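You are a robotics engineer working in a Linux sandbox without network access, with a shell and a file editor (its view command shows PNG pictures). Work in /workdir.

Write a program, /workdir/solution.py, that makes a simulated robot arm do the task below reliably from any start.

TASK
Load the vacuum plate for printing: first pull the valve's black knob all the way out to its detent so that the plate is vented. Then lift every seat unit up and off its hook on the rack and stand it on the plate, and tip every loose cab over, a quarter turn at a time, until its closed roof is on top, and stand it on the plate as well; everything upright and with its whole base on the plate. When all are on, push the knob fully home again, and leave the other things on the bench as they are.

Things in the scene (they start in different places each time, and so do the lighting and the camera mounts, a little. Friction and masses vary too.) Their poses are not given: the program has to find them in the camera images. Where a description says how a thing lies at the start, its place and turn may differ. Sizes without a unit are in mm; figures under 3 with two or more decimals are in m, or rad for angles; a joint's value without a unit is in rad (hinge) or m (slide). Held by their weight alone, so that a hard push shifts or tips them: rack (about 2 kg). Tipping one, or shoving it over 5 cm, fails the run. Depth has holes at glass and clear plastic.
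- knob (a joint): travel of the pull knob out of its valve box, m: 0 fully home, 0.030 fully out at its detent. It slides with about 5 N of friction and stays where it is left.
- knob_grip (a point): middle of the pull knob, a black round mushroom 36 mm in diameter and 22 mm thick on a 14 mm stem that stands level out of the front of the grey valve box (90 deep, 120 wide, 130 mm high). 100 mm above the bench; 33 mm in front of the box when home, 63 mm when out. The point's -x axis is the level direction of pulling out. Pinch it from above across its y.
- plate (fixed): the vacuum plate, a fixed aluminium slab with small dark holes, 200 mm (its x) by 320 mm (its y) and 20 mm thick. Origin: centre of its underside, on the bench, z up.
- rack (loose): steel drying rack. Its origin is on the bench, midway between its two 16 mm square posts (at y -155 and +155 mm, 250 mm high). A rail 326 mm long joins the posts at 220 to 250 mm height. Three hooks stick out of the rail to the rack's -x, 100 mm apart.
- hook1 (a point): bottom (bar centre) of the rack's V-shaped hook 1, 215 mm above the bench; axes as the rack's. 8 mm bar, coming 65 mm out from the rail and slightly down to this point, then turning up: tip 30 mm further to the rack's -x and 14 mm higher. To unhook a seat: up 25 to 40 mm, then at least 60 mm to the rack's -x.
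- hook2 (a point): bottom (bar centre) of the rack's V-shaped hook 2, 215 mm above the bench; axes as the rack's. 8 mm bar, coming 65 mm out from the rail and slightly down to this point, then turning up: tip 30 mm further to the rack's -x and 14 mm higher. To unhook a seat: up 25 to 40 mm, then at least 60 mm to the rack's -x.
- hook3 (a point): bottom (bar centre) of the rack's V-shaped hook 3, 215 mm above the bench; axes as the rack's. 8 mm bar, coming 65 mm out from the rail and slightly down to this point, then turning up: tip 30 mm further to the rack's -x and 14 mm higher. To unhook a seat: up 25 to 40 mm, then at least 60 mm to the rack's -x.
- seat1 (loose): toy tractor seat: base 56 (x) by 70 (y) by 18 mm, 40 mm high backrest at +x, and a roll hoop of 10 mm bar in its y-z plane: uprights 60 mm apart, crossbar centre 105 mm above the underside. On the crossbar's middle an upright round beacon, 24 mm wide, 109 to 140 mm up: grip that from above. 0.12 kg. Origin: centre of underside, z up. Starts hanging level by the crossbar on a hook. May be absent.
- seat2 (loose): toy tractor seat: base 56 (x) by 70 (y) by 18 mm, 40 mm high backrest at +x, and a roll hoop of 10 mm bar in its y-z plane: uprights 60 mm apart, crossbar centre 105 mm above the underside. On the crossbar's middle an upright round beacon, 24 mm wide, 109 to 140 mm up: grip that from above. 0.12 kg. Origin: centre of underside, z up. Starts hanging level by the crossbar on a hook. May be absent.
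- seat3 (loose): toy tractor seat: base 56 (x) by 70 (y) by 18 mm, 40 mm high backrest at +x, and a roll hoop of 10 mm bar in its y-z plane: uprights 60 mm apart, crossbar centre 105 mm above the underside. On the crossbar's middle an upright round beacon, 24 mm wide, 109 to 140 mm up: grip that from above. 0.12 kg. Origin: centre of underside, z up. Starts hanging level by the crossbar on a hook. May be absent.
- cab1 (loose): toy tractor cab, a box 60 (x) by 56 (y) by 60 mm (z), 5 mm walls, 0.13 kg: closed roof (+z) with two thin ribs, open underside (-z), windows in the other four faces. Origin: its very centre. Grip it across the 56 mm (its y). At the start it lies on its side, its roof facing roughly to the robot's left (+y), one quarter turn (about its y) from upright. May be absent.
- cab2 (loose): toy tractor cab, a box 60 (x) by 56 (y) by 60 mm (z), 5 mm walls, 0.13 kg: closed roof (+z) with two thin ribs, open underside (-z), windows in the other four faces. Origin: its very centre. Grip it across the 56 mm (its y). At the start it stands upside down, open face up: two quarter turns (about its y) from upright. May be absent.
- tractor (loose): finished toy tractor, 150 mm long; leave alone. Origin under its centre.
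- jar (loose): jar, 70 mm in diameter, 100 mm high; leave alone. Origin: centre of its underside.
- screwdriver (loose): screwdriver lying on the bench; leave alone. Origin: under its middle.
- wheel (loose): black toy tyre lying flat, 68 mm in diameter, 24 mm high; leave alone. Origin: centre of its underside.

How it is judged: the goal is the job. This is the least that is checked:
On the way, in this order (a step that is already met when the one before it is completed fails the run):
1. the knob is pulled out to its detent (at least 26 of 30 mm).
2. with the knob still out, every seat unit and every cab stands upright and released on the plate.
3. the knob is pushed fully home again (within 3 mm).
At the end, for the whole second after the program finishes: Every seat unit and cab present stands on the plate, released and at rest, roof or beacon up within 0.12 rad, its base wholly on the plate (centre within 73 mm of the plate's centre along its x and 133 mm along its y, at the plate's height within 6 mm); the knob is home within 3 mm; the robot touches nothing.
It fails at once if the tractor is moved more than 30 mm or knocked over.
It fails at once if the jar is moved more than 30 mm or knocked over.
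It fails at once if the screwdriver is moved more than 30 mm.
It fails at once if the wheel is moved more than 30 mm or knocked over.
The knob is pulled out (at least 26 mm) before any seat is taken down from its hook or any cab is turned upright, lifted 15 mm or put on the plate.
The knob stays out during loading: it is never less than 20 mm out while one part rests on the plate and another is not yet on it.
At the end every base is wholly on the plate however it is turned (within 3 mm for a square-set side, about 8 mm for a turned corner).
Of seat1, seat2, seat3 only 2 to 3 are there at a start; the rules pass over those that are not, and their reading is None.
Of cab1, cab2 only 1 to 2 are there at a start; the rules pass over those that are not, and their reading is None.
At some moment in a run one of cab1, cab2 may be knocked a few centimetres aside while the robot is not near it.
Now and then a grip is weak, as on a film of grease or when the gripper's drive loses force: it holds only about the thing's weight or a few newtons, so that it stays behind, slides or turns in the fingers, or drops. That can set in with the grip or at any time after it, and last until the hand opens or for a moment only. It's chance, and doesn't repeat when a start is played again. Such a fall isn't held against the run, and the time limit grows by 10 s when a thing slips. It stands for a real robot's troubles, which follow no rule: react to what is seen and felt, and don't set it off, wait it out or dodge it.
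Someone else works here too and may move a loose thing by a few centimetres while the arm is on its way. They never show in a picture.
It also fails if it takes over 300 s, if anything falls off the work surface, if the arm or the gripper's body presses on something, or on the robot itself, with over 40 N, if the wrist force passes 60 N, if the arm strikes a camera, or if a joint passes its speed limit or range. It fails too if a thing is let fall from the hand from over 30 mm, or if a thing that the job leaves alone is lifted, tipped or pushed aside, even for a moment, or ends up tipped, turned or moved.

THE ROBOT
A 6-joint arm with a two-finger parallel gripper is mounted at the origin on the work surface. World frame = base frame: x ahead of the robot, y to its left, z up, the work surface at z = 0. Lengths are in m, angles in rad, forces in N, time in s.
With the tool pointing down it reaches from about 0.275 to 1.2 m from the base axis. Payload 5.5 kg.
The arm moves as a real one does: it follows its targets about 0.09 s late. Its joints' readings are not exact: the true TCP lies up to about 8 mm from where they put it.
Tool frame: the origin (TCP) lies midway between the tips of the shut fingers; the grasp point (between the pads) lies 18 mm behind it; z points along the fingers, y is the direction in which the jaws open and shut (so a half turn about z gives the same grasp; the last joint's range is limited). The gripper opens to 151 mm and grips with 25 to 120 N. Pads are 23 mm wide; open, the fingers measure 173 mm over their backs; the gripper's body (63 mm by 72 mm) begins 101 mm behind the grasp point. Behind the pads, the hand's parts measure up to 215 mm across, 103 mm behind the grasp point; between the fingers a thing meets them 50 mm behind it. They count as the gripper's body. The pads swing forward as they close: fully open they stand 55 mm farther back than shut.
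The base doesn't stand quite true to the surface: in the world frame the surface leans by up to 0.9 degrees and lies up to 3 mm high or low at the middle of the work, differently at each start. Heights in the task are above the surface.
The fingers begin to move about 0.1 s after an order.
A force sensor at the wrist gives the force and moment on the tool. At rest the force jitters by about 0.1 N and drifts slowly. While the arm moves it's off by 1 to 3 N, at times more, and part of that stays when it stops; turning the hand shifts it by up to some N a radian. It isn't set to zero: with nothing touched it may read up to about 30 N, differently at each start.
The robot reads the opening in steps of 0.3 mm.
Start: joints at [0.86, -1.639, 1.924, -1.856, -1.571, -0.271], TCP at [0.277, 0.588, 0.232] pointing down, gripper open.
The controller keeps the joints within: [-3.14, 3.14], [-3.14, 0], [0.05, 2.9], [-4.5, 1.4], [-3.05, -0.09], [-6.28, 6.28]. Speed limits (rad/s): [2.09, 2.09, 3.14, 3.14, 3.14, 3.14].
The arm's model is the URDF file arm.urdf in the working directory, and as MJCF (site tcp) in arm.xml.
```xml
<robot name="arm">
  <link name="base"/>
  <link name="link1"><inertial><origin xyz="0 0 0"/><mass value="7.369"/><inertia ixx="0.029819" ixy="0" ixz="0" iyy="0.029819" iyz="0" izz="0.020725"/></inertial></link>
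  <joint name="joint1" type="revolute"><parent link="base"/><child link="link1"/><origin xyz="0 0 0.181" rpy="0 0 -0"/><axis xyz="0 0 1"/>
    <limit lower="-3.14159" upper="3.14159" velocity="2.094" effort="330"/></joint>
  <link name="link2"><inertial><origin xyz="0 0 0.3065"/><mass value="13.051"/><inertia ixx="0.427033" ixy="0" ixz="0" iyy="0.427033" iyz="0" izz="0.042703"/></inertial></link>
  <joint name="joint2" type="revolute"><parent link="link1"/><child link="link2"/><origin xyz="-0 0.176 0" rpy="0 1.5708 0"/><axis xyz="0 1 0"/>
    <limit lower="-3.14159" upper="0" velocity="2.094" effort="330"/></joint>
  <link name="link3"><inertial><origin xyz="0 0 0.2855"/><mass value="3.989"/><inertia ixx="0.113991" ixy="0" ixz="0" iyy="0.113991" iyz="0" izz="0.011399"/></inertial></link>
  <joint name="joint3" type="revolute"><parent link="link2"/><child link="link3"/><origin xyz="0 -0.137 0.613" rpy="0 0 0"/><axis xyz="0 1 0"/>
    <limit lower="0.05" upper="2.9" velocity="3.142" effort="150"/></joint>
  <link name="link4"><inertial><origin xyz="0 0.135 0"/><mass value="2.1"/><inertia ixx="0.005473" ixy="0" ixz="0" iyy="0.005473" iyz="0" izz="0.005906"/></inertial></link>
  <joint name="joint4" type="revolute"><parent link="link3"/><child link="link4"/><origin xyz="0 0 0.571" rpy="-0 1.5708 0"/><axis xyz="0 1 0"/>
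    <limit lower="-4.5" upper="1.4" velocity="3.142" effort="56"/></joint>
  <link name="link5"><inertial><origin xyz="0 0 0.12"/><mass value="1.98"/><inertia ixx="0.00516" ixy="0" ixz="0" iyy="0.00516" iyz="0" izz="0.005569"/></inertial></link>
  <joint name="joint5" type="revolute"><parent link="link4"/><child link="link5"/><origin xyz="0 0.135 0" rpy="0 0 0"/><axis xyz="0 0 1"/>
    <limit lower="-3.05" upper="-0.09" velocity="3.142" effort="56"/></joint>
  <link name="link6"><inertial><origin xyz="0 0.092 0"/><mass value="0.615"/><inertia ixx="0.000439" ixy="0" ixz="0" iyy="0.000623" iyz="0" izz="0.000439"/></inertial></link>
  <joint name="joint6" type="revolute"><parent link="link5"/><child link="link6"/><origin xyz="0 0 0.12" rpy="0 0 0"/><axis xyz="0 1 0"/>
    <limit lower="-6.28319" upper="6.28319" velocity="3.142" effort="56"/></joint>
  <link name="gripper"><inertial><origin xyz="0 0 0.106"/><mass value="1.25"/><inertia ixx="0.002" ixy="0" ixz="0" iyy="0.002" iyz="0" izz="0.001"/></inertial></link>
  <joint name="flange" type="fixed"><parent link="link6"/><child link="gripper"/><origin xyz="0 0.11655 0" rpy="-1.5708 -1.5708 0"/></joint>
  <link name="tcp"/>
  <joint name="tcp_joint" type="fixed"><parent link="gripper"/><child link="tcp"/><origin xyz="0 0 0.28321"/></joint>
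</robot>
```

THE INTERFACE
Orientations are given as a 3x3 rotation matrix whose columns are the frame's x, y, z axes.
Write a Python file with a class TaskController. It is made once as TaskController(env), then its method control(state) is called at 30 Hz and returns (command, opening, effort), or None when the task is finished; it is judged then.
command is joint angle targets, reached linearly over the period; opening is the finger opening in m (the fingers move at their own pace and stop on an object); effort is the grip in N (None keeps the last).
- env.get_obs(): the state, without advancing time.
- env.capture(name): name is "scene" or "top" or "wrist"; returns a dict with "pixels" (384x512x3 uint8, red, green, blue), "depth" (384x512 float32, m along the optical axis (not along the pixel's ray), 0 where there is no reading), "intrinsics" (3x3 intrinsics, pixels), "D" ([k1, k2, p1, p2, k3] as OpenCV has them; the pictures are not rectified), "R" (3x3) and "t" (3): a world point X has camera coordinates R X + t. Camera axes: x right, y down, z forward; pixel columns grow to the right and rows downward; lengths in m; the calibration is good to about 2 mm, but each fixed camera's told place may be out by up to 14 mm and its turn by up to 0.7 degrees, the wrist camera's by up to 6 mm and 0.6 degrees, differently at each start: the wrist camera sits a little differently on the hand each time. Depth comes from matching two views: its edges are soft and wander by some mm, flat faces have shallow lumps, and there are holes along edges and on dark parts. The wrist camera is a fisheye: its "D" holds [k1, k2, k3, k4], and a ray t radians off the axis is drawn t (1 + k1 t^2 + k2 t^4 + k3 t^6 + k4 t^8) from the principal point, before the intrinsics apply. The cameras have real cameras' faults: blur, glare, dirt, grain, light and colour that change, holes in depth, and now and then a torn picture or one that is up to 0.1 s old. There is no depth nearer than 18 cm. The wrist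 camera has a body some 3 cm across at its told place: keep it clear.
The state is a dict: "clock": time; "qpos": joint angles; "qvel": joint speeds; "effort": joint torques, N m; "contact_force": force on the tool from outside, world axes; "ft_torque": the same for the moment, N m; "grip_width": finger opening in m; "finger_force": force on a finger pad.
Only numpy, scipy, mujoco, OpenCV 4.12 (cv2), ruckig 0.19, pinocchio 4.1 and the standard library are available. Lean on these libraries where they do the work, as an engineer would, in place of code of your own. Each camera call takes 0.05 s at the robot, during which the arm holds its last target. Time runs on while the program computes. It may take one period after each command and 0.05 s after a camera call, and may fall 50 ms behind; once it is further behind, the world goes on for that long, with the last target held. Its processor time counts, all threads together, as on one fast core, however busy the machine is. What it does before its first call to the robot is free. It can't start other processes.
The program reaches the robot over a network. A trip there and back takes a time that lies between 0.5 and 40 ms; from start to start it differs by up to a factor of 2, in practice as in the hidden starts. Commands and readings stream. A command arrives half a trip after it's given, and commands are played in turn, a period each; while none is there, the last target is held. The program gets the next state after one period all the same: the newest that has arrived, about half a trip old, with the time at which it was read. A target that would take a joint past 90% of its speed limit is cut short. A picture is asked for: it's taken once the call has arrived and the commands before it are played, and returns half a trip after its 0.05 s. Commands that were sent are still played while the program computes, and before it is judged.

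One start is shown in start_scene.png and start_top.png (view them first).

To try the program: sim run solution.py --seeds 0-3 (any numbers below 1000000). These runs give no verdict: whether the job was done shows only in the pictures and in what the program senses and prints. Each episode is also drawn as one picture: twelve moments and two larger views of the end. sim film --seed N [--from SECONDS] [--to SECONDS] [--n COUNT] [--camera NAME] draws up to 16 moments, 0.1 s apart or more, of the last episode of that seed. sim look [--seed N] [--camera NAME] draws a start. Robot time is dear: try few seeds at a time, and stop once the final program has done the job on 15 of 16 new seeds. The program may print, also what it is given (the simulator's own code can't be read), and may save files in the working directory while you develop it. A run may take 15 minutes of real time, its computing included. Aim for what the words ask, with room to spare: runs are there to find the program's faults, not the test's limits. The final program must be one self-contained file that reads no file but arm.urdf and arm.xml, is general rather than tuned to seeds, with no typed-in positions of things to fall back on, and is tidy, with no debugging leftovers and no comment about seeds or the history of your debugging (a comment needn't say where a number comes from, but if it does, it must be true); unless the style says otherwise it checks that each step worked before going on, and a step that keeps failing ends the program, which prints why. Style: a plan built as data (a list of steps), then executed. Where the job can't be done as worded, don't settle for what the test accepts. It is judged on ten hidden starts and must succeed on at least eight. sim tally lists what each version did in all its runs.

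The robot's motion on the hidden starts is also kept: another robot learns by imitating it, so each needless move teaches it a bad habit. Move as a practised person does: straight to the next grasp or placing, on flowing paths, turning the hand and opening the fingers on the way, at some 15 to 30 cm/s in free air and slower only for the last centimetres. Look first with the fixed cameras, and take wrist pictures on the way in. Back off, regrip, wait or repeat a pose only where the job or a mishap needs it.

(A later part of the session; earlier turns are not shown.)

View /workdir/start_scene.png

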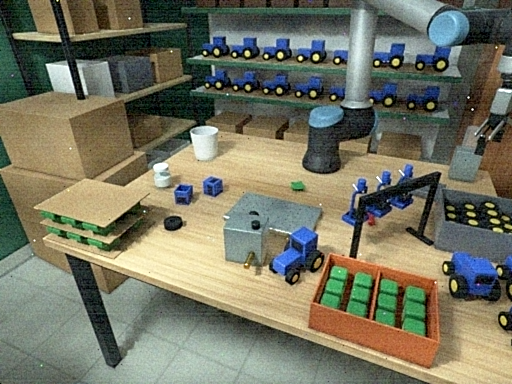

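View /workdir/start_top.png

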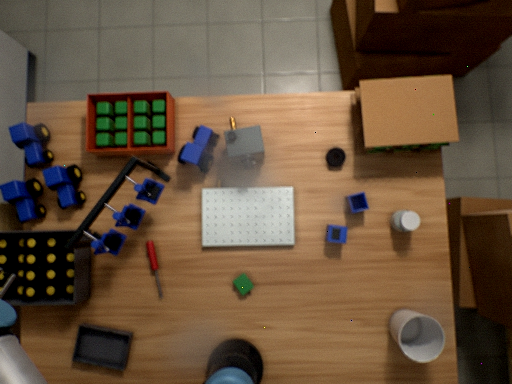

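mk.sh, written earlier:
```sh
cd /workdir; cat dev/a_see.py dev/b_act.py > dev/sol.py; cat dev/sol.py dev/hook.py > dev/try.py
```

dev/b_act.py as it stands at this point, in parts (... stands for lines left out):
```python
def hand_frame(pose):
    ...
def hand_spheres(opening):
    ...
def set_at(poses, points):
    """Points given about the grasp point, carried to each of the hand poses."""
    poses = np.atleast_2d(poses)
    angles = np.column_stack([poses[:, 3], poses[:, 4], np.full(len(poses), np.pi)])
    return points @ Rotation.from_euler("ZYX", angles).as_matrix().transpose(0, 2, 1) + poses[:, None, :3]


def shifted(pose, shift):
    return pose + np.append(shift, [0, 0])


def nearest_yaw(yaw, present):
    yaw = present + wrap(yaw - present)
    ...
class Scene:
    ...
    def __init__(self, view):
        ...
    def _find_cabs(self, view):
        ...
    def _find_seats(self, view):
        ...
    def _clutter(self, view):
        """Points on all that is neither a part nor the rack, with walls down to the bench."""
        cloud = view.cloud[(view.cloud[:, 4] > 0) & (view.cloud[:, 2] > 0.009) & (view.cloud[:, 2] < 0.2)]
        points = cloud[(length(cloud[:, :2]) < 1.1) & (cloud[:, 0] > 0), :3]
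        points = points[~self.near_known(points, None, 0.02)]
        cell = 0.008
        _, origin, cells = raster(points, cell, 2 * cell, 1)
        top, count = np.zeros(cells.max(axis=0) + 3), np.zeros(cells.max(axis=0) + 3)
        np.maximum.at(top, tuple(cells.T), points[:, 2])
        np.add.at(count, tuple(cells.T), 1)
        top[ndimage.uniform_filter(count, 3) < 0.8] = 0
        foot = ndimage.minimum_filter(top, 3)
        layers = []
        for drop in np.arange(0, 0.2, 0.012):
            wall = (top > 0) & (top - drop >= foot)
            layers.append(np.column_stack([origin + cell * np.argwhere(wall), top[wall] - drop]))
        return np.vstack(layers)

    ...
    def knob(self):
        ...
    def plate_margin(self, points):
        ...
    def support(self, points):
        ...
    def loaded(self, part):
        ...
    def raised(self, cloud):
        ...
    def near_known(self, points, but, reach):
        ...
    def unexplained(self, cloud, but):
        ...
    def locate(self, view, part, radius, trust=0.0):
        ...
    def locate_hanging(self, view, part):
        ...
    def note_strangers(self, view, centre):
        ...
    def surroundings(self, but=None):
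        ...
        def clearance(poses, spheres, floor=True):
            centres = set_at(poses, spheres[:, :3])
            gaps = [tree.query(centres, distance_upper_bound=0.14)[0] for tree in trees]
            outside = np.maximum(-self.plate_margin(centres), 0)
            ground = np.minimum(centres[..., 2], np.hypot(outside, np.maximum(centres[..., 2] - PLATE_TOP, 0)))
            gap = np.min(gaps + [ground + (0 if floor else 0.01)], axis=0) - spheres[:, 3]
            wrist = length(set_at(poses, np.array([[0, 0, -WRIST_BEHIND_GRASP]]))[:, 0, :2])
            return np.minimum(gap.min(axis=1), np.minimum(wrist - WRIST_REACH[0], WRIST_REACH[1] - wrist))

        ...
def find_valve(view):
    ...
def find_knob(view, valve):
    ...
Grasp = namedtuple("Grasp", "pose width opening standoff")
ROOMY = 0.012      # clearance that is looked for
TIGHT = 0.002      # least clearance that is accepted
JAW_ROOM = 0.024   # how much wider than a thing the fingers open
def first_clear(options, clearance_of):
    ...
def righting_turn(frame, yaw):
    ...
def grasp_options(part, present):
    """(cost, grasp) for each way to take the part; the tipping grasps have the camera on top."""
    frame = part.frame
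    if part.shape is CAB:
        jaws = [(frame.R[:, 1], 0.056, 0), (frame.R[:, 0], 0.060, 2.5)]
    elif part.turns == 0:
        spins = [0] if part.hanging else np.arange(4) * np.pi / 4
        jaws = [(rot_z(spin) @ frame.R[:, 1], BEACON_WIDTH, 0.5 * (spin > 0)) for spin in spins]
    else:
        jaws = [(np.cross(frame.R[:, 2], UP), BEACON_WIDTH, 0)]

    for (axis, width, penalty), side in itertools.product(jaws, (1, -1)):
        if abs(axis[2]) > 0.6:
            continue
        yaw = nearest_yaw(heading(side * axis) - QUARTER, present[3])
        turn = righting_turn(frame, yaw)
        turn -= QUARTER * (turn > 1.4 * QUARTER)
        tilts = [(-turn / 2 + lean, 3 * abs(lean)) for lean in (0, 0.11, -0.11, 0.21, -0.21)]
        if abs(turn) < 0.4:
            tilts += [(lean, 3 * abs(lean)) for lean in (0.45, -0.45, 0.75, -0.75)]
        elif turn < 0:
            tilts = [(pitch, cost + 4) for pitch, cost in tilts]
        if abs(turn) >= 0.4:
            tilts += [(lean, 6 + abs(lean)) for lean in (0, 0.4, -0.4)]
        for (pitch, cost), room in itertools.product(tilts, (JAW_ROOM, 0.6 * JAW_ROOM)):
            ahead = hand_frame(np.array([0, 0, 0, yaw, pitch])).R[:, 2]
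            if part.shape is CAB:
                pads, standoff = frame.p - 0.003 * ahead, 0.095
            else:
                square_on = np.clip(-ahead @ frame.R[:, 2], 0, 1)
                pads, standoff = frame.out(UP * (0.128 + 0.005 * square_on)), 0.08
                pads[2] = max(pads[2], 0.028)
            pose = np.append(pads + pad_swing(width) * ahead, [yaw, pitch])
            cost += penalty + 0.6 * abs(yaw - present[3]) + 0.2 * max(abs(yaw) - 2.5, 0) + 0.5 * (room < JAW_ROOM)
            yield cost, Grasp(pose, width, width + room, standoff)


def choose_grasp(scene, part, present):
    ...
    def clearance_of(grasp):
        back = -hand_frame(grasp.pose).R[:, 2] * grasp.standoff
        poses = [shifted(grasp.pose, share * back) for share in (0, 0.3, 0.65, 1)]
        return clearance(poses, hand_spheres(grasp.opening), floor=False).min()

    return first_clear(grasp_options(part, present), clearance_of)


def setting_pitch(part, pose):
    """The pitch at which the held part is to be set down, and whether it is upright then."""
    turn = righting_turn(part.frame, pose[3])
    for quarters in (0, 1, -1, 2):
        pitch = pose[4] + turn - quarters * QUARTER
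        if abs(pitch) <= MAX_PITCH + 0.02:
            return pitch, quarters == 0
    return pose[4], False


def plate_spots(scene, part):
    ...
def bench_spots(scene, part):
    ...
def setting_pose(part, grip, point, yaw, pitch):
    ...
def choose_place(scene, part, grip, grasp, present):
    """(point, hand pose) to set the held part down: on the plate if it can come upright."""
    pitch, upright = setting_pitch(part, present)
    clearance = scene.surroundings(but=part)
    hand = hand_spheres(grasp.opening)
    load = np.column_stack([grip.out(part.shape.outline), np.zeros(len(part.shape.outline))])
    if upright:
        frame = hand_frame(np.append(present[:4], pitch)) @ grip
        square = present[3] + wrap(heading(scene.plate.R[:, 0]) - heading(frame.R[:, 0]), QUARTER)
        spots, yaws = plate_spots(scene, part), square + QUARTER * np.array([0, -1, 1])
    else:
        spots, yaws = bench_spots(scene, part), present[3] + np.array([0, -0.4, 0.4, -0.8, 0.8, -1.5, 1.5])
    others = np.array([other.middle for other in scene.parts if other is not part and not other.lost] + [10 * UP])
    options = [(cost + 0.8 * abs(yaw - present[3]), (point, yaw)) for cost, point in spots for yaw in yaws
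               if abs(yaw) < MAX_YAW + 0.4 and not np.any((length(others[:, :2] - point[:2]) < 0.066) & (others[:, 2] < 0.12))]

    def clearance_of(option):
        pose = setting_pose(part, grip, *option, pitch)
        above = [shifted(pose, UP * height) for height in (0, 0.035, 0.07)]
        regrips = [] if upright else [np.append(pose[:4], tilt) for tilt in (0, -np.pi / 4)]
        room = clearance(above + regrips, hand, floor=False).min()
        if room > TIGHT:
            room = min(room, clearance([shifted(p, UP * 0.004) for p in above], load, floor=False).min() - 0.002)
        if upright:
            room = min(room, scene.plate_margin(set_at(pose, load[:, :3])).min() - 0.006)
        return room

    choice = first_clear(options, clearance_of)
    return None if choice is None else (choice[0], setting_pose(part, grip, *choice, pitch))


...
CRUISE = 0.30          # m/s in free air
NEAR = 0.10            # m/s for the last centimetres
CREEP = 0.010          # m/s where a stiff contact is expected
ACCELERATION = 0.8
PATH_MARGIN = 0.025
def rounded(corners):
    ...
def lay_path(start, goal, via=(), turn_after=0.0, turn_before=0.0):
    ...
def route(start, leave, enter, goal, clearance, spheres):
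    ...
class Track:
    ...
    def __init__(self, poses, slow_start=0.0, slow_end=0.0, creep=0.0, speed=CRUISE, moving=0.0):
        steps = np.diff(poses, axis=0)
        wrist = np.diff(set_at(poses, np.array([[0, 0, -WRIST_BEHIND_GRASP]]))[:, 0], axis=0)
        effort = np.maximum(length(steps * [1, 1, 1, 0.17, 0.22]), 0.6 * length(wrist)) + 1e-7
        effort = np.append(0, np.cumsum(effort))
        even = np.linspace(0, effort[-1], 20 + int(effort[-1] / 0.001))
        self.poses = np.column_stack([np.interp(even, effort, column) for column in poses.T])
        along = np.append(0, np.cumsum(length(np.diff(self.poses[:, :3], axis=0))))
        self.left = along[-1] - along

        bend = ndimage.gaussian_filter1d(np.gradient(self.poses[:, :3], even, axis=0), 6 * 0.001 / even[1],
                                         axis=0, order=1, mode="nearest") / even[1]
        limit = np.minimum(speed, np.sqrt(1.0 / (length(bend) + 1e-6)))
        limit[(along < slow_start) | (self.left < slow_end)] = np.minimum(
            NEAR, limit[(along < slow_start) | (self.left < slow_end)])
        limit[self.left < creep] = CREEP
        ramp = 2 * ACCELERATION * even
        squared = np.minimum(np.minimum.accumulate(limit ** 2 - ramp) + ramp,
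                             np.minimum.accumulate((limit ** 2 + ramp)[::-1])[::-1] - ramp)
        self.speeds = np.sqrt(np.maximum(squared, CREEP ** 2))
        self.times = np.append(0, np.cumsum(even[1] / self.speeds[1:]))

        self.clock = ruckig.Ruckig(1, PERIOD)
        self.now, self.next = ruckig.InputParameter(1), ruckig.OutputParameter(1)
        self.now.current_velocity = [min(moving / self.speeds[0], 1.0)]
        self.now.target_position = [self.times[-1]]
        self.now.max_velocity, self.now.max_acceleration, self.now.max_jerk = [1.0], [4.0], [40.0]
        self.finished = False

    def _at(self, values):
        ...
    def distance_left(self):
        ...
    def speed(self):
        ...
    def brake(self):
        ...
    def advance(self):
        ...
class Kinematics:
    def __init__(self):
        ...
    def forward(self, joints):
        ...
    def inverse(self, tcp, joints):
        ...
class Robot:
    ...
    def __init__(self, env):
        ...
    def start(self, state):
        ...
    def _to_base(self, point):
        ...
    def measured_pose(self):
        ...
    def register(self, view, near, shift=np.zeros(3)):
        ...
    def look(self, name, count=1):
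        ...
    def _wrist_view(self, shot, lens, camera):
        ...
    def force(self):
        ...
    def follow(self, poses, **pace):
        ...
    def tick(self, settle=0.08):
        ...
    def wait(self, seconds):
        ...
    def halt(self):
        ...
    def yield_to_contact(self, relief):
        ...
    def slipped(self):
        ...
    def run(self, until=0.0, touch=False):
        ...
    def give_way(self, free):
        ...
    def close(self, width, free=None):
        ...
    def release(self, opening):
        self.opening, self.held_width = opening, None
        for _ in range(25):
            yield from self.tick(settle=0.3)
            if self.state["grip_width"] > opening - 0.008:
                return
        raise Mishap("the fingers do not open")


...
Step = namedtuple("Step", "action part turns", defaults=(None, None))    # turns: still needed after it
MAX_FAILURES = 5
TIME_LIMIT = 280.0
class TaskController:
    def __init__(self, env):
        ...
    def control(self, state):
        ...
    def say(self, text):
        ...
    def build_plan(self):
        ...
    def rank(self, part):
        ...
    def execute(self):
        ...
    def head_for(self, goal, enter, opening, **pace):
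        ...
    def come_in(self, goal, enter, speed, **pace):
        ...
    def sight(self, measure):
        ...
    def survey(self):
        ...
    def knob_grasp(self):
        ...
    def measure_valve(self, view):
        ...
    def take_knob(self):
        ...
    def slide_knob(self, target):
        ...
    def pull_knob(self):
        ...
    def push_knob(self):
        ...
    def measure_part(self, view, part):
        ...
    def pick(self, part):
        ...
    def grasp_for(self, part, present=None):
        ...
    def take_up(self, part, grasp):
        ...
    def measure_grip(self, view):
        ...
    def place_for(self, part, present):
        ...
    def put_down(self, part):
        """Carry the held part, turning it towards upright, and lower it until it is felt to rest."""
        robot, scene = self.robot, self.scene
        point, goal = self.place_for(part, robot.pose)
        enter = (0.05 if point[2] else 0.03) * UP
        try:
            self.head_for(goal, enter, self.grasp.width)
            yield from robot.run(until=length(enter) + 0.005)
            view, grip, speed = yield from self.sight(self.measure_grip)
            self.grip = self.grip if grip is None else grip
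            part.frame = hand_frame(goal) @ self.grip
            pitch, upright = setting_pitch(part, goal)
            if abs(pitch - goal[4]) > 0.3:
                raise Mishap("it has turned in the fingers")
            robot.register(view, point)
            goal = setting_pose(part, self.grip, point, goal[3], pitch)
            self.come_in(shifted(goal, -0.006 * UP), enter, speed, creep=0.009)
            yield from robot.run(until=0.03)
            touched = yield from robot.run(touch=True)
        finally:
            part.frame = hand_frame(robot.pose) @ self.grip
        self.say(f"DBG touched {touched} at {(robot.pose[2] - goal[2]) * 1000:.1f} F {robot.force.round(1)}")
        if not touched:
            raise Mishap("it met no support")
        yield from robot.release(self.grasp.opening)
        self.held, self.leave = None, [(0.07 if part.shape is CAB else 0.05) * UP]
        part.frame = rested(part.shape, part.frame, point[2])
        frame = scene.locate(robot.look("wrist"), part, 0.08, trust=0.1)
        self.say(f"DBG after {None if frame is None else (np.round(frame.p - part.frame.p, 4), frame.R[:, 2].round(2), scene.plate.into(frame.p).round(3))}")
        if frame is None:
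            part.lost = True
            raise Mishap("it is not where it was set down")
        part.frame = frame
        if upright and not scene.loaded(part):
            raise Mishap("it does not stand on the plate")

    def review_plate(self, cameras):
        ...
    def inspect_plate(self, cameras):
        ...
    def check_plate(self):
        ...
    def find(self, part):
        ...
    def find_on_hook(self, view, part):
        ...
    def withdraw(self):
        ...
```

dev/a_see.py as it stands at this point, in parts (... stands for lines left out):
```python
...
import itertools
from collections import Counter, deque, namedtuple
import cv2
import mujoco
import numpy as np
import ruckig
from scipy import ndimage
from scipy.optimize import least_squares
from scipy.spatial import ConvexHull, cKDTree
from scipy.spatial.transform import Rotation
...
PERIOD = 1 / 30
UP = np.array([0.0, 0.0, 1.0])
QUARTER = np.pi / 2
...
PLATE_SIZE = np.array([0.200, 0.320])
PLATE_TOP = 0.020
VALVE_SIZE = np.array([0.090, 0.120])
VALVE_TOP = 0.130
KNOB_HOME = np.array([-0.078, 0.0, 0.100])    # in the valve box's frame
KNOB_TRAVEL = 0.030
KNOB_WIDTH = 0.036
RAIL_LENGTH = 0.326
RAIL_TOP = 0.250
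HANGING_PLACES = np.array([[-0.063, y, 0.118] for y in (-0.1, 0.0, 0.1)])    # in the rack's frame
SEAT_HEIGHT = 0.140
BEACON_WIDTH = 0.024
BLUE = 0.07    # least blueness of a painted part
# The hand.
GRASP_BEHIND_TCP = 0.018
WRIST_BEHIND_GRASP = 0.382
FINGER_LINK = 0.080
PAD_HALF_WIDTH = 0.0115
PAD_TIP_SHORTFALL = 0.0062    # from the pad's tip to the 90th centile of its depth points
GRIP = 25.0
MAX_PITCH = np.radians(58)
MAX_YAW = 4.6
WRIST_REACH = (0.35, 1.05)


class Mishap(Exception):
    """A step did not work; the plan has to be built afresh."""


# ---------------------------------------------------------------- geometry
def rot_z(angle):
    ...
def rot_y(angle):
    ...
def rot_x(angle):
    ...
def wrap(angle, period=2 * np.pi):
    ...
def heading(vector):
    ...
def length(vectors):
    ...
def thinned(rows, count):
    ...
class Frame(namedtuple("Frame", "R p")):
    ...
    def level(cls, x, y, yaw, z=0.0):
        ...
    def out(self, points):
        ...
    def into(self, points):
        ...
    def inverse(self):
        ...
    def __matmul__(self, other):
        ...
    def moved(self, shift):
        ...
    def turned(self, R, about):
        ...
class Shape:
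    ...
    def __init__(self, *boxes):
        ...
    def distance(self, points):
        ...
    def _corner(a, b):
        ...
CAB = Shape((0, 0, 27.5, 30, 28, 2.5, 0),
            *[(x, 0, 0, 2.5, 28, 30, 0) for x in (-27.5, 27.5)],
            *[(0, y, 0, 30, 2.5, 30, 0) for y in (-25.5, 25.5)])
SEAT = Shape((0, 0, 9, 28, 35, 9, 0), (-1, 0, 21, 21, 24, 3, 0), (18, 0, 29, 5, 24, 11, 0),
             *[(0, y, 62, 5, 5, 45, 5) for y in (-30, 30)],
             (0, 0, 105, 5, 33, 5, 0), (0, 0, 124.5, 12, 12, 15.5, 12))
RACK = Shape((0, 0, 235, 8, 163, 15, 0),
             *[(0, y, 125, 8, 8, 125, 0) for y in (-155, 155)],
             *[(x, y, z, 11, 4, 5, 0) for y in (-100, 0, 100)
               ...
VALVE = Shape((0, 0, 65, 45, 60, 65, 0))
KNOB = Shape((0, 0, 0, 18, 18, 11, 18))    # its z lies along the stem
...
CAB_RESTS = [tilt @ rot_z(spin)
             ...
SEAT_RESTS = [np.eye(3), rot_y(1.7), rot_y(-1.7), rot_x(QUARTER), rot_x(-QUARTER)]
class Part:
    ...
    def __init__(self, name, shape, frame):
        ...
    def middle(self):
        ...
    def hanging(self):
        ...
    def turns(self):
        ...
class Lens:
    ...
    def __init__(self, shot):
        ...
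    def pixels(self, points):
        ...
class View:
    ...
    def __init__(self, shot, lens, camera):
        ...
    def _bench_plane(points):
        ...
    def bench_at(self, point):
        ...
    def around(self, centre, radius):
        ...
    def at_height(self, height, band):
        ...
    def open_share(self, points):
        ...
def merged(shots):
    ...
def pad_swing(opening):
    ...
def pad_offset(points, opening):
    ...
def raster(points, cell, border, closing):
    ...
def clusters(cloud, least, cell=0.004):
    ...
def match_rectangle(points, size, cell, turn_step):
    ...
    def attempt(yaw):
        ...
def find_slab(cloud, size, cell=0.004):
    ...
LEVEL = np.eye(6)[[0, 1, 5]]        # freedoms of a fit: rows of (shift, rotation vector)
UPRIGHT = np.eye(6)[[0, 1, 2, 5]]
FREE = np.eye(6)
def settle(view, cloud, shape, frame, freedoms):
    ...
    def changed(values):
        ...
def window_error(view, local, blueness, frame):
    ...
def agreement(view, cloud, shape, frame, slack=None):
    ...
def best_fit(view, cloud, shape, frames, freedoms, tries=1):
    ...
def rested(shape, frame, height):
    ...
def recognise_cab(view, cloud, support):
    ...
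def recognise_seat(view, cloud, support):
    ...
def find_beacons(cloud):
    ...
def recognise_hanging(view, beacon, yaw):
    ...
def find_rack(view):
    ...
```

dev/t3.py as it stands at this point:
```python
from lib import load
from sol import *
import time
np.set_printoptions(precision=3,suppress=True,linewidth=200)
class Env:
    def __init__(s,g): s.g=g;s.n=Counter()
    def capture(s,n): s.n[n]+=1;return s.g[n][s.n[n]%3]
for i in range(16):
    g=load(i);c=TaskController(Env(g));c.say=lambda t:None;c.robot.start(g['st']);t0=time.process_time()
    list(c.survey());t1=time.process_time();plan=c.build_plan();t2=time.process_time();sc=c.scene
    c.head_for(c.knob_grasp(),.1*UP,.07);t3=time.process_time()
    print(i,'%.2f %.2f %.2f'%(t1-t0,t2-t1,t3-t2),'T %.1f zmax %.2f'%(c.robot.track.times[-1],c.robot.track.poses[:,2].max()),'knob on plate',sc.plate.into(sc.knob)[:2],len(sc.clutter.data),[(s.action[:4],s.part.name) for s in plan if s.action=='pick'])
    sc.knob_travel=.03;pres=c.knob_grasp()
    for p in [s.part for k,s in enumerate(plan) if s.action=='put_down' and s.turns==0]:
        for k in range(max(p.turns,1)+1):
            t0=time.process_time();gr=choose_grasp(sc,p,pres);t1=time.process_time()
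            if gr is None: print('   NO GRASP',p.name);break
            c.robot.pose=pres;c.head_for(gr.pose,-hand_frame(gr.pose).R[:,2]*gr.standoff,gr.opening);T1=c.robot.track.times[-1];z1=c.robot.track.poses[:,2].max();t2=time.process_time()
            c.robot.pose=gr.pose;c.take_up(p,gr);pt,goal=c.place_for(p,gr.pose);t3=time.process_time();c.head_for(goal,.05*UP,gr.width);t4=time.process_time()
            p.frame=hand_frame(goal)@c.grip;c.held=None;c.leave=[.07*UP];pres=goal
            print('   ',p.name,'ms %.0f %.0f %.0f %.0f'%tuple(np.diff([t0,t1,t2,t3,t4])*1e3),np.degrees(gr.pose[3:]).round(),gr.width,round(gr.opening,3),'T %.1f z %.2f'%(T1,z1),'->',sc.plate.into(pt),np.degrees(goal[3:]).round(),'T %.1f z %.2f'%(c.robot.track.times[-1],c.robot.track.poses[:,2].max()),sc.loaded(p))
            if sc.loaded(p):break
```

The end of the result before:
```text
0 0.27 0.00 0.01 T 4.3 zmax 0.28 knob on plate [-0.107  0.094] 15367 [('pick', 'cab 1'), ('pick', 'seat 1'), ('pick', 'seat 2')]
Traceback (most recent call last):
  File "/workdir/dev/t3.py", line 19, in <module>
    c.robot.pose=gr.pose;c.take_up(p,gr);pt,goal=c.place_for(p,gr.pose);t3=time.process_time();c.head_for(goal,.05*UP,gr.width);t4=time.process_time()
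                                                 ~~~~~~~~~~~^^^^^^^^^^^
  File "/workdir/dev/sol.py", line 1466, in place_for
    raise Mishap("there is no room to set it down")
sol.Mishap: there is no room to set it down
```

```bash
cd /workdir; wc -l dev/a_see.py dev/b_act.py; python3 - <<'E'
s=open('dev/b_act.py').read()
s=s.replace('''        cloud = view.cloud[(view.cloud[:, 4] > 0) & (view.cloud[:, 2] > 0.009) & (view.cloud[:, 2] < 0.2)]
''','''        cloud = self.raised(view.cloud)
        cloud = cloud[(cloud[:, 4] > 0) & (cloud[:, 2] > 0.009) & (cloud[:, 2] < 0.2)]
''')
open('dev/b_act.py','w').write(s)
E
sh dev/mk.sh; OMP_NUM_THREADS=1 python3 dev/t3.py
```

```text
  475 dev/a_see.py
 1100 dev/b_act.py
 1575 total
0 0.34 0.00 0.01 T 4.3 zmax 0.28 knob on plate [-0.107  0.094] 14198 [('pick', 'cab 1'), ('pick', 'seat 1'), ('pick', 'seat 2')]
    cab 1 ms 3 11 11 8 [-113.  -45.] 0.056 0.08 T 2.6 z 0.16 -> [0.024 0.088 0.02 ] [-91.  45.] T 2.3 z 0.11 True
    seat 1 ms 4 6 6 15 [-113.    0.] 0.024 0.048 T 3.2 z 0.34 -> [0.   0.   0.02] [-91.   0.] T 2.2 z 0.28 True
    seat 2 ms 3 4 6 13 [-111.    0.] 0.024 0.048 T 2.7 z 0.34 -> [-0.   -0.09  0.02] [-91.   0.] T 2.1 z 0.28 True
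1 0.28 0.03 0.01 T 4.2 zmax 0.29 knob on plate [ 0.223 -0.124] 13844 [('pick', 'cab 2'), ('pick', 'cab 2'), ('pick', 'cab 1'), ('pick', 'seat 1'), ('pick', 'seat 2')]
    cab 2 ms 3 11 11 7 [-44. -45.] 0.056 0.08 T 2.4 z 0.16 -> [ 0.175 -0.357  0.   ] [-21.  45.] T 2.0 z 0.09 False
    cab 2 ms 3 5 6 10 [-21. -45.] 0.056 0.08 T 2.7 z 0.11 -> [-0.046 -0.095  0.02 ] [ 1. 45.] T 2.6 z 0.11 True
    cab 1 ms 21 6 9 5 [-51.   0.] 0.056 0.08 T 2.6 z 0.14 -> [-0.012 -0.353  0.   ] [-74.   0.] T 1.1 z 0.09 False
    cab 1 ms 3 6 18 38 [-74. -45.] 0.056 0.08 T 2.1 z 0.11 -> [-0.048 -0.022  0.02 ] [-89.  45.] T 2.9 z 0.16 True
    seat 1 ms 3 6 7 13 [-94.   0.] 0.024 0.048 T 2.7 z 0.34 -> [0.   0.09 0.02] [-89.   0.] T 1.7 z 0.28 True
    seat 2 ms 4 4 30 51 [-97.   0.] 0.024 0.048 T 2.1 z 0.34 -> [ 0.048 -0.     0.02 ] [-89.   0.] T 2.6 z 0.34 True
2 0.20 0.00 0.01 T 4.1 zmax 0.30 knob on plate [ 0.175 -0.061] 14444 [('pick', 'cab 1'), ('pick', 'seat 1'), ('pick', 'seat 2')]
    cab 1 ms 2 14 5 30 [-102.  -45.] 0.056 0.08 T 3.0 z 0.16 -> [ 0.    -0.085  0.02 ] [-89.  45.] T 2.8 z 0.13 True
    seat 1 ms 3 6 6 12 [-103.    0.] 0.024 0.048 T 3.0 z 0.34 -> [0.   0.   0.02] [-89.   0.] T 2.0 z 0.28 True
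    seat 2 ms 3 4 6 11 [-106.    0.] 0.024 0.048 T 2.6 z 0.34 -> [-0.    0.09  0.02] [-89.   0.] T 1.9 z 0.28 True
3 0.25 0.01 0.01 T 4.1 zmax 0.29 knob on plate [ 0.139 -0.173] 14513 [('pick', 'cab 2'), ('pick', 'cab 1'), ('pick', 'cab 1'), ('pick', 'seat 1'), ('pick', 'seat 2')]
Traceback (most recent call last):
  File "/workdir/dev/t3.py", line 18, in <module>
    c.robot.pose=pres;c.head_for(gr.pose,-hand_frame(gr.pose).R[:,2]*gr.standoff,gr.opening);T1=c.robot.track.times[-1];z1=c.robot.track.poses[:,2].max();t2=time.process_time()
                      ~~~~~~~~~~^^^^^^^^^^^^^^^^^^^^^^^^^^^^^^^^^^^^^^^^^^^^^^^^^^^^^^^^^^^^
  File "/workdir/dev/sol.py", line 1232, in head_for
    poses = route(robot.pose, self.leave, enter, goal, self.scene.surroundings(but=self.held), spheres)
  File "/workdir/dev/sol.py", line 912, in route
    raise Mishap("there is no clear way for the hand")
sol.Mishap: there is no clear way for the hand
```

```bash
cd /workdir; python3 - <<'E'
s=open('dev/b_act.py').read()
def R(a,b):
    global s
    assert s.count(a)==1,a
    s=s.replace(a,b)
R('''def shifted(pose''','''def wrist_of(poses):
    """For each hand pose: the wrist's centre, the first joint's angle, the fifth joint's
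    axis, and the room that is left to the edge of the arm's comfortable reach."""
    grasp, centre = set_at(poses, np.array([[0, 0, 0], [0, 0, -WRIST_BEHIND_GRASP]])).transpose(1, 0, 2)
    radius = length(centre[:, :2])
    swing = heading(centre.T) - np.arcsin(np.minimum(ARM_OFFSET / radius, 1))
    across = np.column_stack([-np.sin(swing), np.cos(swing), np.zeros(len(swing))])
    axis = np.cross(across, grasp - centre)
    axis /= length(axis)[:, None]
    forearm_end = centre + WRIST_LINK * axis - ARM_OFFSET * across - SHOULDER_HEIGHT * UP
    room = np.min([radius - 0.26, length(forearm_end) - 0.2, 1.1 - length(forearm_end)], axis=0)
    return centre, swing, axis, room


def shifted(pose''')
R('''            wrist = length(set_at(poses, np.array([[0, 0, -WRIST_BEHIND_GRASP]]))[:, 0, :2])
            return np.minimum(gap.min(axis=1), np.minimum(wrist - WRIST_REACH[0], WRIST_REACH[1] - wrist))
''','''            return np.minimum(gap.min(axis=1), wrist_of(poses)[3])
''')
R('''        wrist = np.diff(set_at(poses, np.array([[0, 0, -WRIST_BEHIND_GRASP]]))[:, 0], axis=0)
        effort = np.maximum(length(steps * [1, 1, 1, 0.17, 0.22]), 0.6 * length(wrist)) + 1e-7
''','''        centre, swing, axis = (np.diff(values, axis=0) for values in wrist_of(poses)[:3])
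        effort = 1e-7 + np.max([length(steps * [1, 1, 1, 0.17, 0.22]), 0.6 * length(centre),
                                0.25 * np.abs(swing), 0.2 * length(axis)], axis=0)
''')
R('''        if abs(pitch) <= MAX_PITCH + 0.02:''','''        if PITCH_RANGE[0] < pitch < PITCH_RANGE[1]:''')
R('''        tilts = [(-turn / 2 + lean, 3 * abs(lean)) for lean in (0, 0.11, -0.11, 0.21, -0.21)]
        if abs(turn) < 0.4:
            tilts += [(lean, 3 * abs(lean)) for lean in (0.45, -0.45, 0.75, -0.75)]
        elif turn < 0:
            tilts = [(pitch, cost + 4) for pitch, cost in tilts]
        if abs(turn) >= 0.4:
            tilts += [(lean, 6 + abs(lean)) for lean in (0, 0.4, -0.4)]
''','''        if abs(turn) < 0.4:
            tilts = [(pitch, 3 * abs(pitch)) for pitch in (0, 0.2, -0.2, 0.45, -0.45, 0.75, -0.75)]
        else:
            tilts = [(lean - turn / 2, 3 * abs(lean) + 1.5 * (turn < 0))
                     for lean in (0, 0.1, -0.1, 0.2, -0.2, -0.3, -0.39)]
            tilts = [(pitch, cost) for pitch, cost in tilts
                     if all(PITCH_RANGE[0] + 0.02 < end < PITCH_RANGE[1] - 0.02 for end in (pitch, pitch + turn))]
            tilts += [(pitch, 8 + abs(pitch)) for pitch in (0, 0.3, -0.3)]    # only to move it into the open
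''')
R('''"""(cost, grasp) for each way to take the part; the tipping grasps have the camera on top."""''','''"""(cost, grasp) for each way to take the part; to tip it, the hand leans half the turn back."""''')
R('''    hand = hand_spheres(grasp.opening)
    load''','''    hand = hand_spheres(release_opening(grasp, upright))
    load''')
R('''def setting_pitch(''','''def release_opening(grasp, upright):
    """Just off the part among its neighbours on the plate; wide if the hand is to swing round it."""
    return grasp.width + 0.015 if upright and grasp.width > BEACON_WIDTH else grasp.opening


def setting_pitch(''')
R("yield from robot.release(self.grasp.opening)","yield from robot.release(release_opening(self.grasp, upright))")
R("> opening - 0.008:","> opening - 0.005:")
open('dev/b_act.py','w').write(s)
s=open('dev/a_see.py').read()
R("MAX_PITCH = np.radians(58)","PITCH_RANGE = np.radians([-70, 59])    # it may lean farther with its camera on top")
R("WRIST_REACH = (0.35, 1.05)\n","SHOULDER_HEIGHT, ARM_OFFSET, WRIST_LINK = 0.181, 0.174, 0.12    # as in arm.urdf\n")
open('dev/a_see.py','w').write(s)
t=open('dev/t3.py').read()
t=t.replace("for i in range(16):\n","import sys\ndef go(i):\n")+'''
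for i in map(int,sys.argv[1:]) if sys.argv[1:] else range(16):
    try: go(i)
    except Mishap as m: print('   MISHAP',m)
'''
t=t.replace("T1=c.robot","c.robot.state=dict(c.robot.state,grip_width=gr.width);T1=c.robot")
open('dev/t3.py','w').write(t)
E
sh dev/mk.sh; OMP_NUM_THREADS=1 python3 dev/t3.py
```

```text
0 0.21 0.00 0.01 T 4.3 zmax 0.28 knob on plate [-0.107  0.094] 14198 [('pick', 'cab 1'), ('pick', 'seat 1'), ('pick', 'seat 2')]
    cab 1 ms 3 11 11 8 [-113.  -45.] 0.056 0.08 T 2.6 z 0.16 -> [0.024 0.088 0.02 ] [-91.  45.] T 2.3 z 0.11 True
    seat 1 ms 3 6 6 15 [-113.    0.] 0.024 0.048 T 3.2 z 0.34 -> [0.   0.   0.02] [-91.   0.] T 2.2 z 0.28 True
    seat 2 ms 3 5 6 12 [-111.    0.] 0.024 0.048 T 2.7 z 0.34 -> [-0.   -0.09  0.02] [-91.   0.] T 2.1 z 0.28 True
1 0.24 0.01 0.01 T 4.2 zmax 0.29 knob on plate [ 0.223 -0.124] 13844 [('pick', 'cab 2'), ('pick', 'cab 2'), ('pick', 'cab 1'), ('pick', 'seat 1'), ('pick', 'seat 2')]
    cab 2 ms 4 11 11 7 [-44. -45.] 0.056 0.08 T 2.4 z 0.16 -> [ 0.175 -0.357  0.   ] [-21.  45.] T 2.0 z 0.09 False
    cab 2 ms 3 5 6 10 [-21. -45.] 0.056 0.08 T 2.7 z 0.11 -> [-0.046 -0.095  0.02 ] [ 1. 45.] T 2.6 z 0.11 True
    cab 1 ms 7 6 11 25 [-51. -34.] 0.056 0.08 T 2.7 z 0.13 -> [ 0.046 -0.095  0.02 ] [-89.  56.] T 2.7 z 0.13 True
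    seat 1 ms 3 6 6 14 [-94.   0.] 0.024 0.048 T 2.9 z 0.34 -> [0.   0.   0.02] [-89.   0.] T 1.8 z 0.28 True
    seat 2 ms 3 5 6 11 [-97.   0.] 0.024 0.048 T 2.4 z 0.34 -> [0.   0.09 0.02] [-89.   0.] T 1.7 z 0.28 True
2 0.19 0.00 0.01 T 4.1 zmax 0.30 knob on plate [ 0.175 -0.061] 14444 [('pick', 'cab 1'), ('pick', 'seat 1'), ('pick', 'seat 2')]
    cab 1 ms 3 15 6 30 [-102.  -45.] 0.056 0.08 T 3.0 z 0.16 -> [ 0.    -0.085  0.02 ] [-89.  45.] T 2.8 z 0.13 True
    seat 1 ms 3 6 6 12 [-103.    0.] 0.024 0.048 T 3.0 z 0.34 -> [0.   0.   0.02] [-89.   0.] T 2.0 z 0.28 True
    seat 2 ms 3 4 5 11 [-106.    0.] 0.024 0.048 T 2.6 z 0.34 -> [-0.    0.09  0.02] [-89.   0.] T 1.9 z 0.28 True
3 0.31 0.01 0.01 T 4.1 zmax 0.29 knob on plate [ 0.139 -0.173] 14513 [('pick', 'cab 2'), ('pick', 'cab 1'), ('pick', 'cab 1'), ('pick', 'seat 1'), ('pick', 'seat 2')]
    cab 2 ms 3 6 6 8 [-71. -45.] 0.056 0.08 T 2.4 z 0.12 -> [-0.046 -0.095  0.02 ] [-87.  45.] T 2.2 z 0.11 True
    cab 1 ms 7 5 13 5 [-60. -34.] 0.056 0.08 T 2.7 z 0.13 -> [-0.06  -0.398  0.   ] [-60.  56.] T 2.1 z 0.09 False
    cab 1 ms 3 5 66 43 [-60. -39.] 0.056 0.08 T 2.8 z 0.12 -> [0.024 0.044 0.02 ] [-87.  51.] T 3.2 z 0.16 True
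    seat 1 ms 3 6 53 21 [-99.   0.] 0.024 0.048 T 2.6 z 0.34 -> [ 0.048 -0.044  0.02 ] [-87.   0.] T 2.0 z 0.28 True
    seat 2 ms 3 5 33 12 [-90.   0.] 0.024 0.048 T 2.6 z 0.34 -> [-0.048  0.11   0.02 ] [-87.   0.] T 1.8 z 0.28 True
4 0.21 0.00 0.01 T 4.3 zmax 0.29 knob on plate [-0.195  0.244] 14533 [('pick', 'cab 1'), ('pick', 'seat 1'), ('pick', 'seat 2'), ('pick', 'seat 3')]
    cab 1 ms 3 12 6 11 [-82. -45.] 0.056 0.08 T 2.2 z 0.16 -> [-0.     0.085  0.02 ] [-93.  45.] T 2.5 z 0.11 True
    seat 1 ms 3 5 6 8 [-121.    0.] 0.024 0.048 T 2.7 z 0.34 -> [-0.044 -0.     0.02 ] [-93.   0.] T 1.6 z 0.28 True
    seat 2 ms 3 4 6 79 [-121.    0.] 0.024 0.048 T 2.2 z 0.34 -> [0.044 0.    0.02 ] [-93.   0.] T 2.3 z 0.31 True
    seat 3 ms 3 4 6 13 [-125.    0.] 0.024 0.048 T 2.4 z 0.34 -> [-0.   -0.09  0.02] [-93.   0.] T 1.9 z 0.28 True
5 0.32 0.03 0.01 T 3.7 zmax 0.29 knob on plate [-0.117  0.069] 14218 [('pick', 'cab 2'), ('pick', 'cab 2'), ('pick', 'cab 1'), ('pick', 'seat 1'), ('pick', 'seat 2')]
    cab 2 ms 4 12 11 9 [-60. -45.] 0.056 0.08 T 2.4 z 0.16 -> [-0.19   0.292  0.   ] [-37.  45.] T 2.0 z 0.09 False
    cab 2 ms 3 6 9 10 [-37. -45.] 0.056 0.08 T 2.7 z 0.11 -> [0.046 0.095 0.02 ] [-90.  45.] T 2.5 z 0.11 True
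    cab 1 ms 27 6 13 5 [-50.   0.] 0.056 0.08 T 2.3 z 0.14 -> [0.103 0.256 0.   ] [-96.   0.] T 1.3 z 0.09 False
    cab 1 ms 3 6 24 39 [-96. -45.] 0.056 0.08 T 2.2 z 0.11 -> [0.048 0.    0.02 ] [-90.  45.] T 2.7 z 0.16 True
    seat 1 ms 3 6 7 14 [-98.   0.] 0.024 0.048 T 2.8 z 0.34 -> [ 0.   -0.09  0.02] [-90.   0.] T 1.7 z 0.28 True
    seat 2 ms 3 4 29 57 [-90.   0.] 0.024 0.048 T 2.1 z 0.34 -> [-0.048  0.     0.02 ] [-90.   0.] T 2.5 z 0.34 True
6 0.22 0.01 0.01 T 3.9 zmax 0.29 knob on plate [0.123 0.011] 14079 [('pick', 'cab 1'), ('pick', 'cab 1'), ('pick', 'seat 1'), ('pick', 'seat 2')]
    cab 1 ms 4 12 15 5 [-43. -45.] 0.056 0.08 T 2.6 z 0.16 -> [ 0.151 -0.329  0.   ] [-89.  45.] T 2.1 z 0.09 False
    cab 1 ms 3 5 6 6 [-89. -45.] 0.056 0.08 T 2.7 z 0.11 -> [ 0.    -0.085  0.02 ] [-87.  45.] T 2.4 z 0.11 True
    seat 1 ms 3 10 6 14 [-78.   0.] 0.024 0.048 T 3.3 z 0.34 -> [0.   0.   0.02] [-87.   0.] T 2.2 z 0.28 True
    seat 2 ms 3 5 6 14 [-85.   0.] 0.024 0.048 T 2.7 z 0.34 -> [0.   0.09 0.02] [-87.   0.] T 1.9 z 0.28 True
7 0.21 0.00 0.01 T 4.3 zmax 0.29 knob on plate [-0.134  0.206] 14371 [('pick', 'cab 1'), ('pick', 'seat 1'), ('pick', 'seat 2')]
    cab 1 ms 3 6 5 10 [-79. -45.] 0.056 0.08 T 2.1 z 0.12 -> [-0.     0.085  0.02 ] [-92.  45.] T 2.3 z 0.11 True
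    seat 1 ms 3 6 6 13 [-108.    0.] 0.024 0.048 T 2.8 z 0.34 -> [0.   0.   0.02] [-92.   0.] T 1.7 z 0.28 True
    seat 2 ms 3 4 6 11 [-107.    0.] 0.024 0.048 T 2.3 z 0.34 -> [-0.   -0.09  0.02] [-92.   0.] T 1.7 z 0.28 True
8 0.24 0.01 0.01 T 4.6 zmax 0.30 knob on plate [-0.136  0.107] 14281 [('pick', 'cab 1'), ('pick', 'cab 1'), ('pick', 'seat 1'), ('pick', 'seat 2'), ('pick', 'seat 3')]
    cab 1 ms 5 12 9 7 [ 30. -39.] 0.056 0.08 T 2.7 z 0.16 -> [-0.017  0.307  0.   ] [ 7. 51.] T 2.0 z 0.09 False
    cab 1 ms 3 6 6 8 [  7. -45.] 0.056 0.08 T 2.8 z 0.11 -> [0.    0.085 0.02 ] [91. 45.] T 2.5 z 0.11 True
    seat 1 ms 3 10 6 14 [68.  0.] 0.024 0.048 T 3.0 z 0.34 -> [-0.044 -0.     0.02 ] [91.  0.] T 2.1 z 0.28 True
    seat 2 ms 3 5 6 15 [72.  0.] 0.024 0.048 T 2.7 z 0.34 -> [0.044 0.    0.02 ] [91.  0.] T 2.3 z 0.28 True
    seat 3 ms 3 5 6 17 [80.  0.] 0.024 0.048 T 2.8 z 0.34 -> [-0.   -0.09  0.02] [91.  0.] T 2.4 z 0.28 True
9 0.22 0.00 0.01 T 4.2 zmax 0.29 knob on plate [-0.202  0.003] 13788 [('pick', 'cab 1'), ('pick', 'cab 1'), ('pick', 'seat 1'), ('pick', 'seat 2')]
    cab 1 ms 4 11 8 6 [-88. -45.] 0.056 0.08 T 2.5 z 0.16 -> [-0.095  0.276  0.   ] [-88.  45.] T 2.0 z 0.09 False
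    cab 1 ms 3 5 5 6 [-88. -45.] 0.056 0.08 T 2.7 z 0.11 -> [0.    0.085 0.02 ] [-89.  45.] T 2.3 z 0.11 True
    seat 1 ms 3 6 5 13 [-114.    0.] 0.024 0.048 T 3.2 z 0.34 -> [0.   0.   0.02] [-89.   0.] T 2.3 z 0.28 True
    seat 2 ms 3 5 6 12 [-119.    0.] 0.024 0.048 T 2.9 z 0.34 -> [-0.   -0.09  0.02] [-89.   0.] T 2.2 z 0.28 True
10 0.20 0.02 0.02 T 4.4 zmax 0.30 knob on plate [-0.195  0.023] 14647 [('pick', 'cab 1'), ('pick', 'cab 1'), ('pick', 'seat 1'), ('pick', 'seat 2'), ('pick', 'seat 3')]
    cab 1 ms 9 12 22 7 [-102.  -45.] 0.056 0.08 T 2.8 z 0.16 -> [-0.08   0.249  0.   ] [-102.   45.] T 2.0 z 0.09 False
    cab 1 ms 3 6 5 8 [-102.  -45.] 0.056 0.08 T 2.7 z 0.11 -> [-0.     0.085  0.02 ] [-90.  45.] T 2.2 z 0.11 True
    seat 1 ms 3 9 6 13 [-112.    0.] 0.024 0.048 T 2.9 z 0.34 -> [-0.044 -0.     0.02 ] [-90.   0.] T 2.0 z 0.28 True
    seat 2 ms 3 5 6 13 [-113.    0.] 0.024 0.048 T 2.5 z 0.34 -> [0.044 0.    0.02 ] [-90.   0.] T 2.2 z 0.28 True
    seat 3 ms 3 5 9 16 [-115.    0.] 0.024 0.048 T 2.7 z 0.34 -> [ 0.   -0.09  0.02] [-180.    0.] T 2.4 z 0.28 True
11 0.35 0.01 0.02 T 4.5 zmax 0.29 knob on plate [ 0.164 -0.257] 14202 [('pick', 'cab 2'), ('pick', 'cab 1'), ('pick', 'cab 1'), ('pick', 'seat 2'), ('pick', 'seat 3'), ('pick', 'seat 1')]
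    cab 2 ms 8 7 7 16 [-79. -45.] 0.056 0.07 T 2.1 z 0.12 -> [-0.046 -0.095  0.02 ] [-90.  45.] T 2.3 z 0.11 True
    cab 1 ms 24 7 34 8 [-245.  -45.] 0.056 0.08 T 3.9 z 0.12 -> [-0.064 -0.431  0.   ] [-268.   45.] T 2.0 z 0.09 False
    cab 1 ms 3 19 9 58 [ 92. -45.] 0.056 0.08 T 5.2 z 0.19 -> [ 0.046 -0.095  0.02 ] [ 0. 45.] T 3.1 z 0.16 True
    seat 2 ms 3 12 8 14 [-82.   0.] 0.024 0.048 T 2.9 z 0.34 -> [-0.044 -0.     0.02 ] [-90.   0.] T 1.5 z 0.28 True
    seat 3 ms 3 4 7 98 [-80.   0.] 0.024 0.048 T 2.0 z 0.34 -> [0.044 0.    0.02 ] [-90.   0.] T 2.3 z 0.34 True
   MISHAP there is no clear way for the hand
12 0.28 0.02 0.02 T 4.4 zmax 0.30 knob on plate [-0.124  0.172] 14271 [('pick', 'cab 2'), ('pick', 'cab 2'), ('pick', 'cab 1'), ('pick', 'seat 1'), ('pick', 'seat 2'), ('pick', 'seat 3')]
    cab 2 ms 4 6 24 7 [ 14. -45.] 0.056 0.08 T 1.9 z 0.12 -> [-0.099  0.316  0.   ] [14. 45.] T 2.0 z 0.09 False
    cab 2 ms 3 6 15 54 [ 14. -45.] 0.056 0.08 T 2.7 z 0.11 -> [0.046 0.095 0.02 ] [-92.  45.] T 2.9 z 0.16 True
    cab 1 ms 10 7 87 71 [-50. -34.] 0.056 0.08 T 2.5 z 0.13 -> [-0.024 -0.066  0.02 ] [-92.  56.] T 2.8 z 0.16 True
    seat 1 ms 3 6 20 139 [-99.   0.] 0.024 0.048 T 2.7 z 0.34 -> [ 0.044 -0.     0.02 ] [-92.   0.] T 2.0 z 0.28 True
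    seat 2 ms 3 5 11 101 [-88.   0.] 0.024 0.048 T 2.3 z 0.34 -> [-0.044  0.     0.02 ] [-92.   0.] T 2.3 z 0.31 True
    seat 3 ms 3 5 25 66 [-89.   0.] 0.024 0.048 T 2.5 z 0.34 -> [-0.048  0.088  0.02 ] [-92.   0.] T 2.9 z 0.34 True
13 0.24 0.01 0.01 T 4.3 zmax 0.29 knob on plate [ 0.118 -0.007] 14167 [('pick', 'cab 2'), ('pick', 'cab 2'), ('pick', 'cab 1'), ('pick', 'seat 1'), ('pick', 'seat 2')]
    cab 2 ms 6 6 20 9 [-33. -39.] 0.056 0.08 T 2.4 z 0.12 -> [-0.05  -0.267  0.   ] [13. 51.] T 2.1 z 0.09 False
    cab 2 ms 3 6 10 10 [ 13. -45.] 0.056 0.08 T 2.8 z 0.11 -> [-0.046 -0.095  0.02 ] [91. 45.] T 2.4 z 0.11 True
    cab 1 ms 7 7 18 44 [105.  39.] 0.056 0.08 T 2.0 z 0.12 -> [ 0.048 -0.11   0.02 ] [ 91. -51.] T 2.7 z 0.16 True
    seat 1 ms 3 12 6 16 [66.  0.] 0.024 0.048 T 3.6 z 0.34 -> [0.   0.   0.02] [91.  0.] T 2.5 z 0.28 True
    seat 2 ms 3 5 6 16 [75.  0.] 0.024 0.048 T 3.1 z 0.34 -> [0.   0.09 0.02] [91.  0.] T 2.5 z 0.28 True
14 0.22 0.00 0.01 T 4.1 zmax 0.29 knob on plate [ 0.136 -0.088] 13871 [('pick', 'cab 1'), ('pick', 'cab 1'), ('pick', 'seat 1'), ('pick', 'seat 2')]
    cab 1 ms 4 12 8 5 [-13. -45.] 0.056 0.08 T 2.5 z 0.16 -> [ 0.053 -0.29   0.   ] [-13.  45.] T 2.0 z 0.09 False
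    cab 1 ms 3 5 7 9 [-13. -45.] 0.056 0.08 T 2.7 z 0.11 -> [-0.    -0.085  0.02 ] [-89.  45.] T 2.4 z 0.11 True
    seat 1 ms 3 14 6 13 [-113.    0.] 0.024 0.048 T 2.9 z 0.34 -> [0.   0.   0.02] [-89.   0.] T 2.0 z 0.28 True
    seat 2 ms 3 5 6 12 [-101.    0.] 0.024 0.048 T 2.5 z 0.34 -> [-0.    0.09  0.02] [-89.   0.] T 1.9 z 0.28 True
15 0.23 0.00 0.02 T 4.7 zmax 0.29 knob on plate [-0.214  0.177] 14669 [('pick', 'cab 1'), ('pick', 'seat 1'), ('pick', 'seat 2'), ('pick', 'seat 3')]
    cab 1 ms 3 6 6 10 [-108.  -45.] 0.056 0.08 T 2.6 z 0.12 -> [0.    0.085 0.02 ] [-93.  45.] T 2.4 z 0.11 True
    seat 1 ms 3 7 7 14 [-115.    0.] 0.024 0.048 T 2.8 z 0.34 -> [-0.044 -0.     0.02 ] [-93.   0.] T 1.8 z 0.28 True
    seat 2 ms 3 5 6 103 [-97.   0.] 0.024 0.048 T 2.3 z 0.34 -> [0.044 0.    0.02 ] [-93.   0.] T 1.9 z 0.28 True
    seat 3 ms 3 5 7 16 [-104.    0.] 0.024 0.048 T 2.5 z 0.34 -> [ 0.   -0.09  0.02] [-93.   0.] T 2.0 z 0.28 True
```

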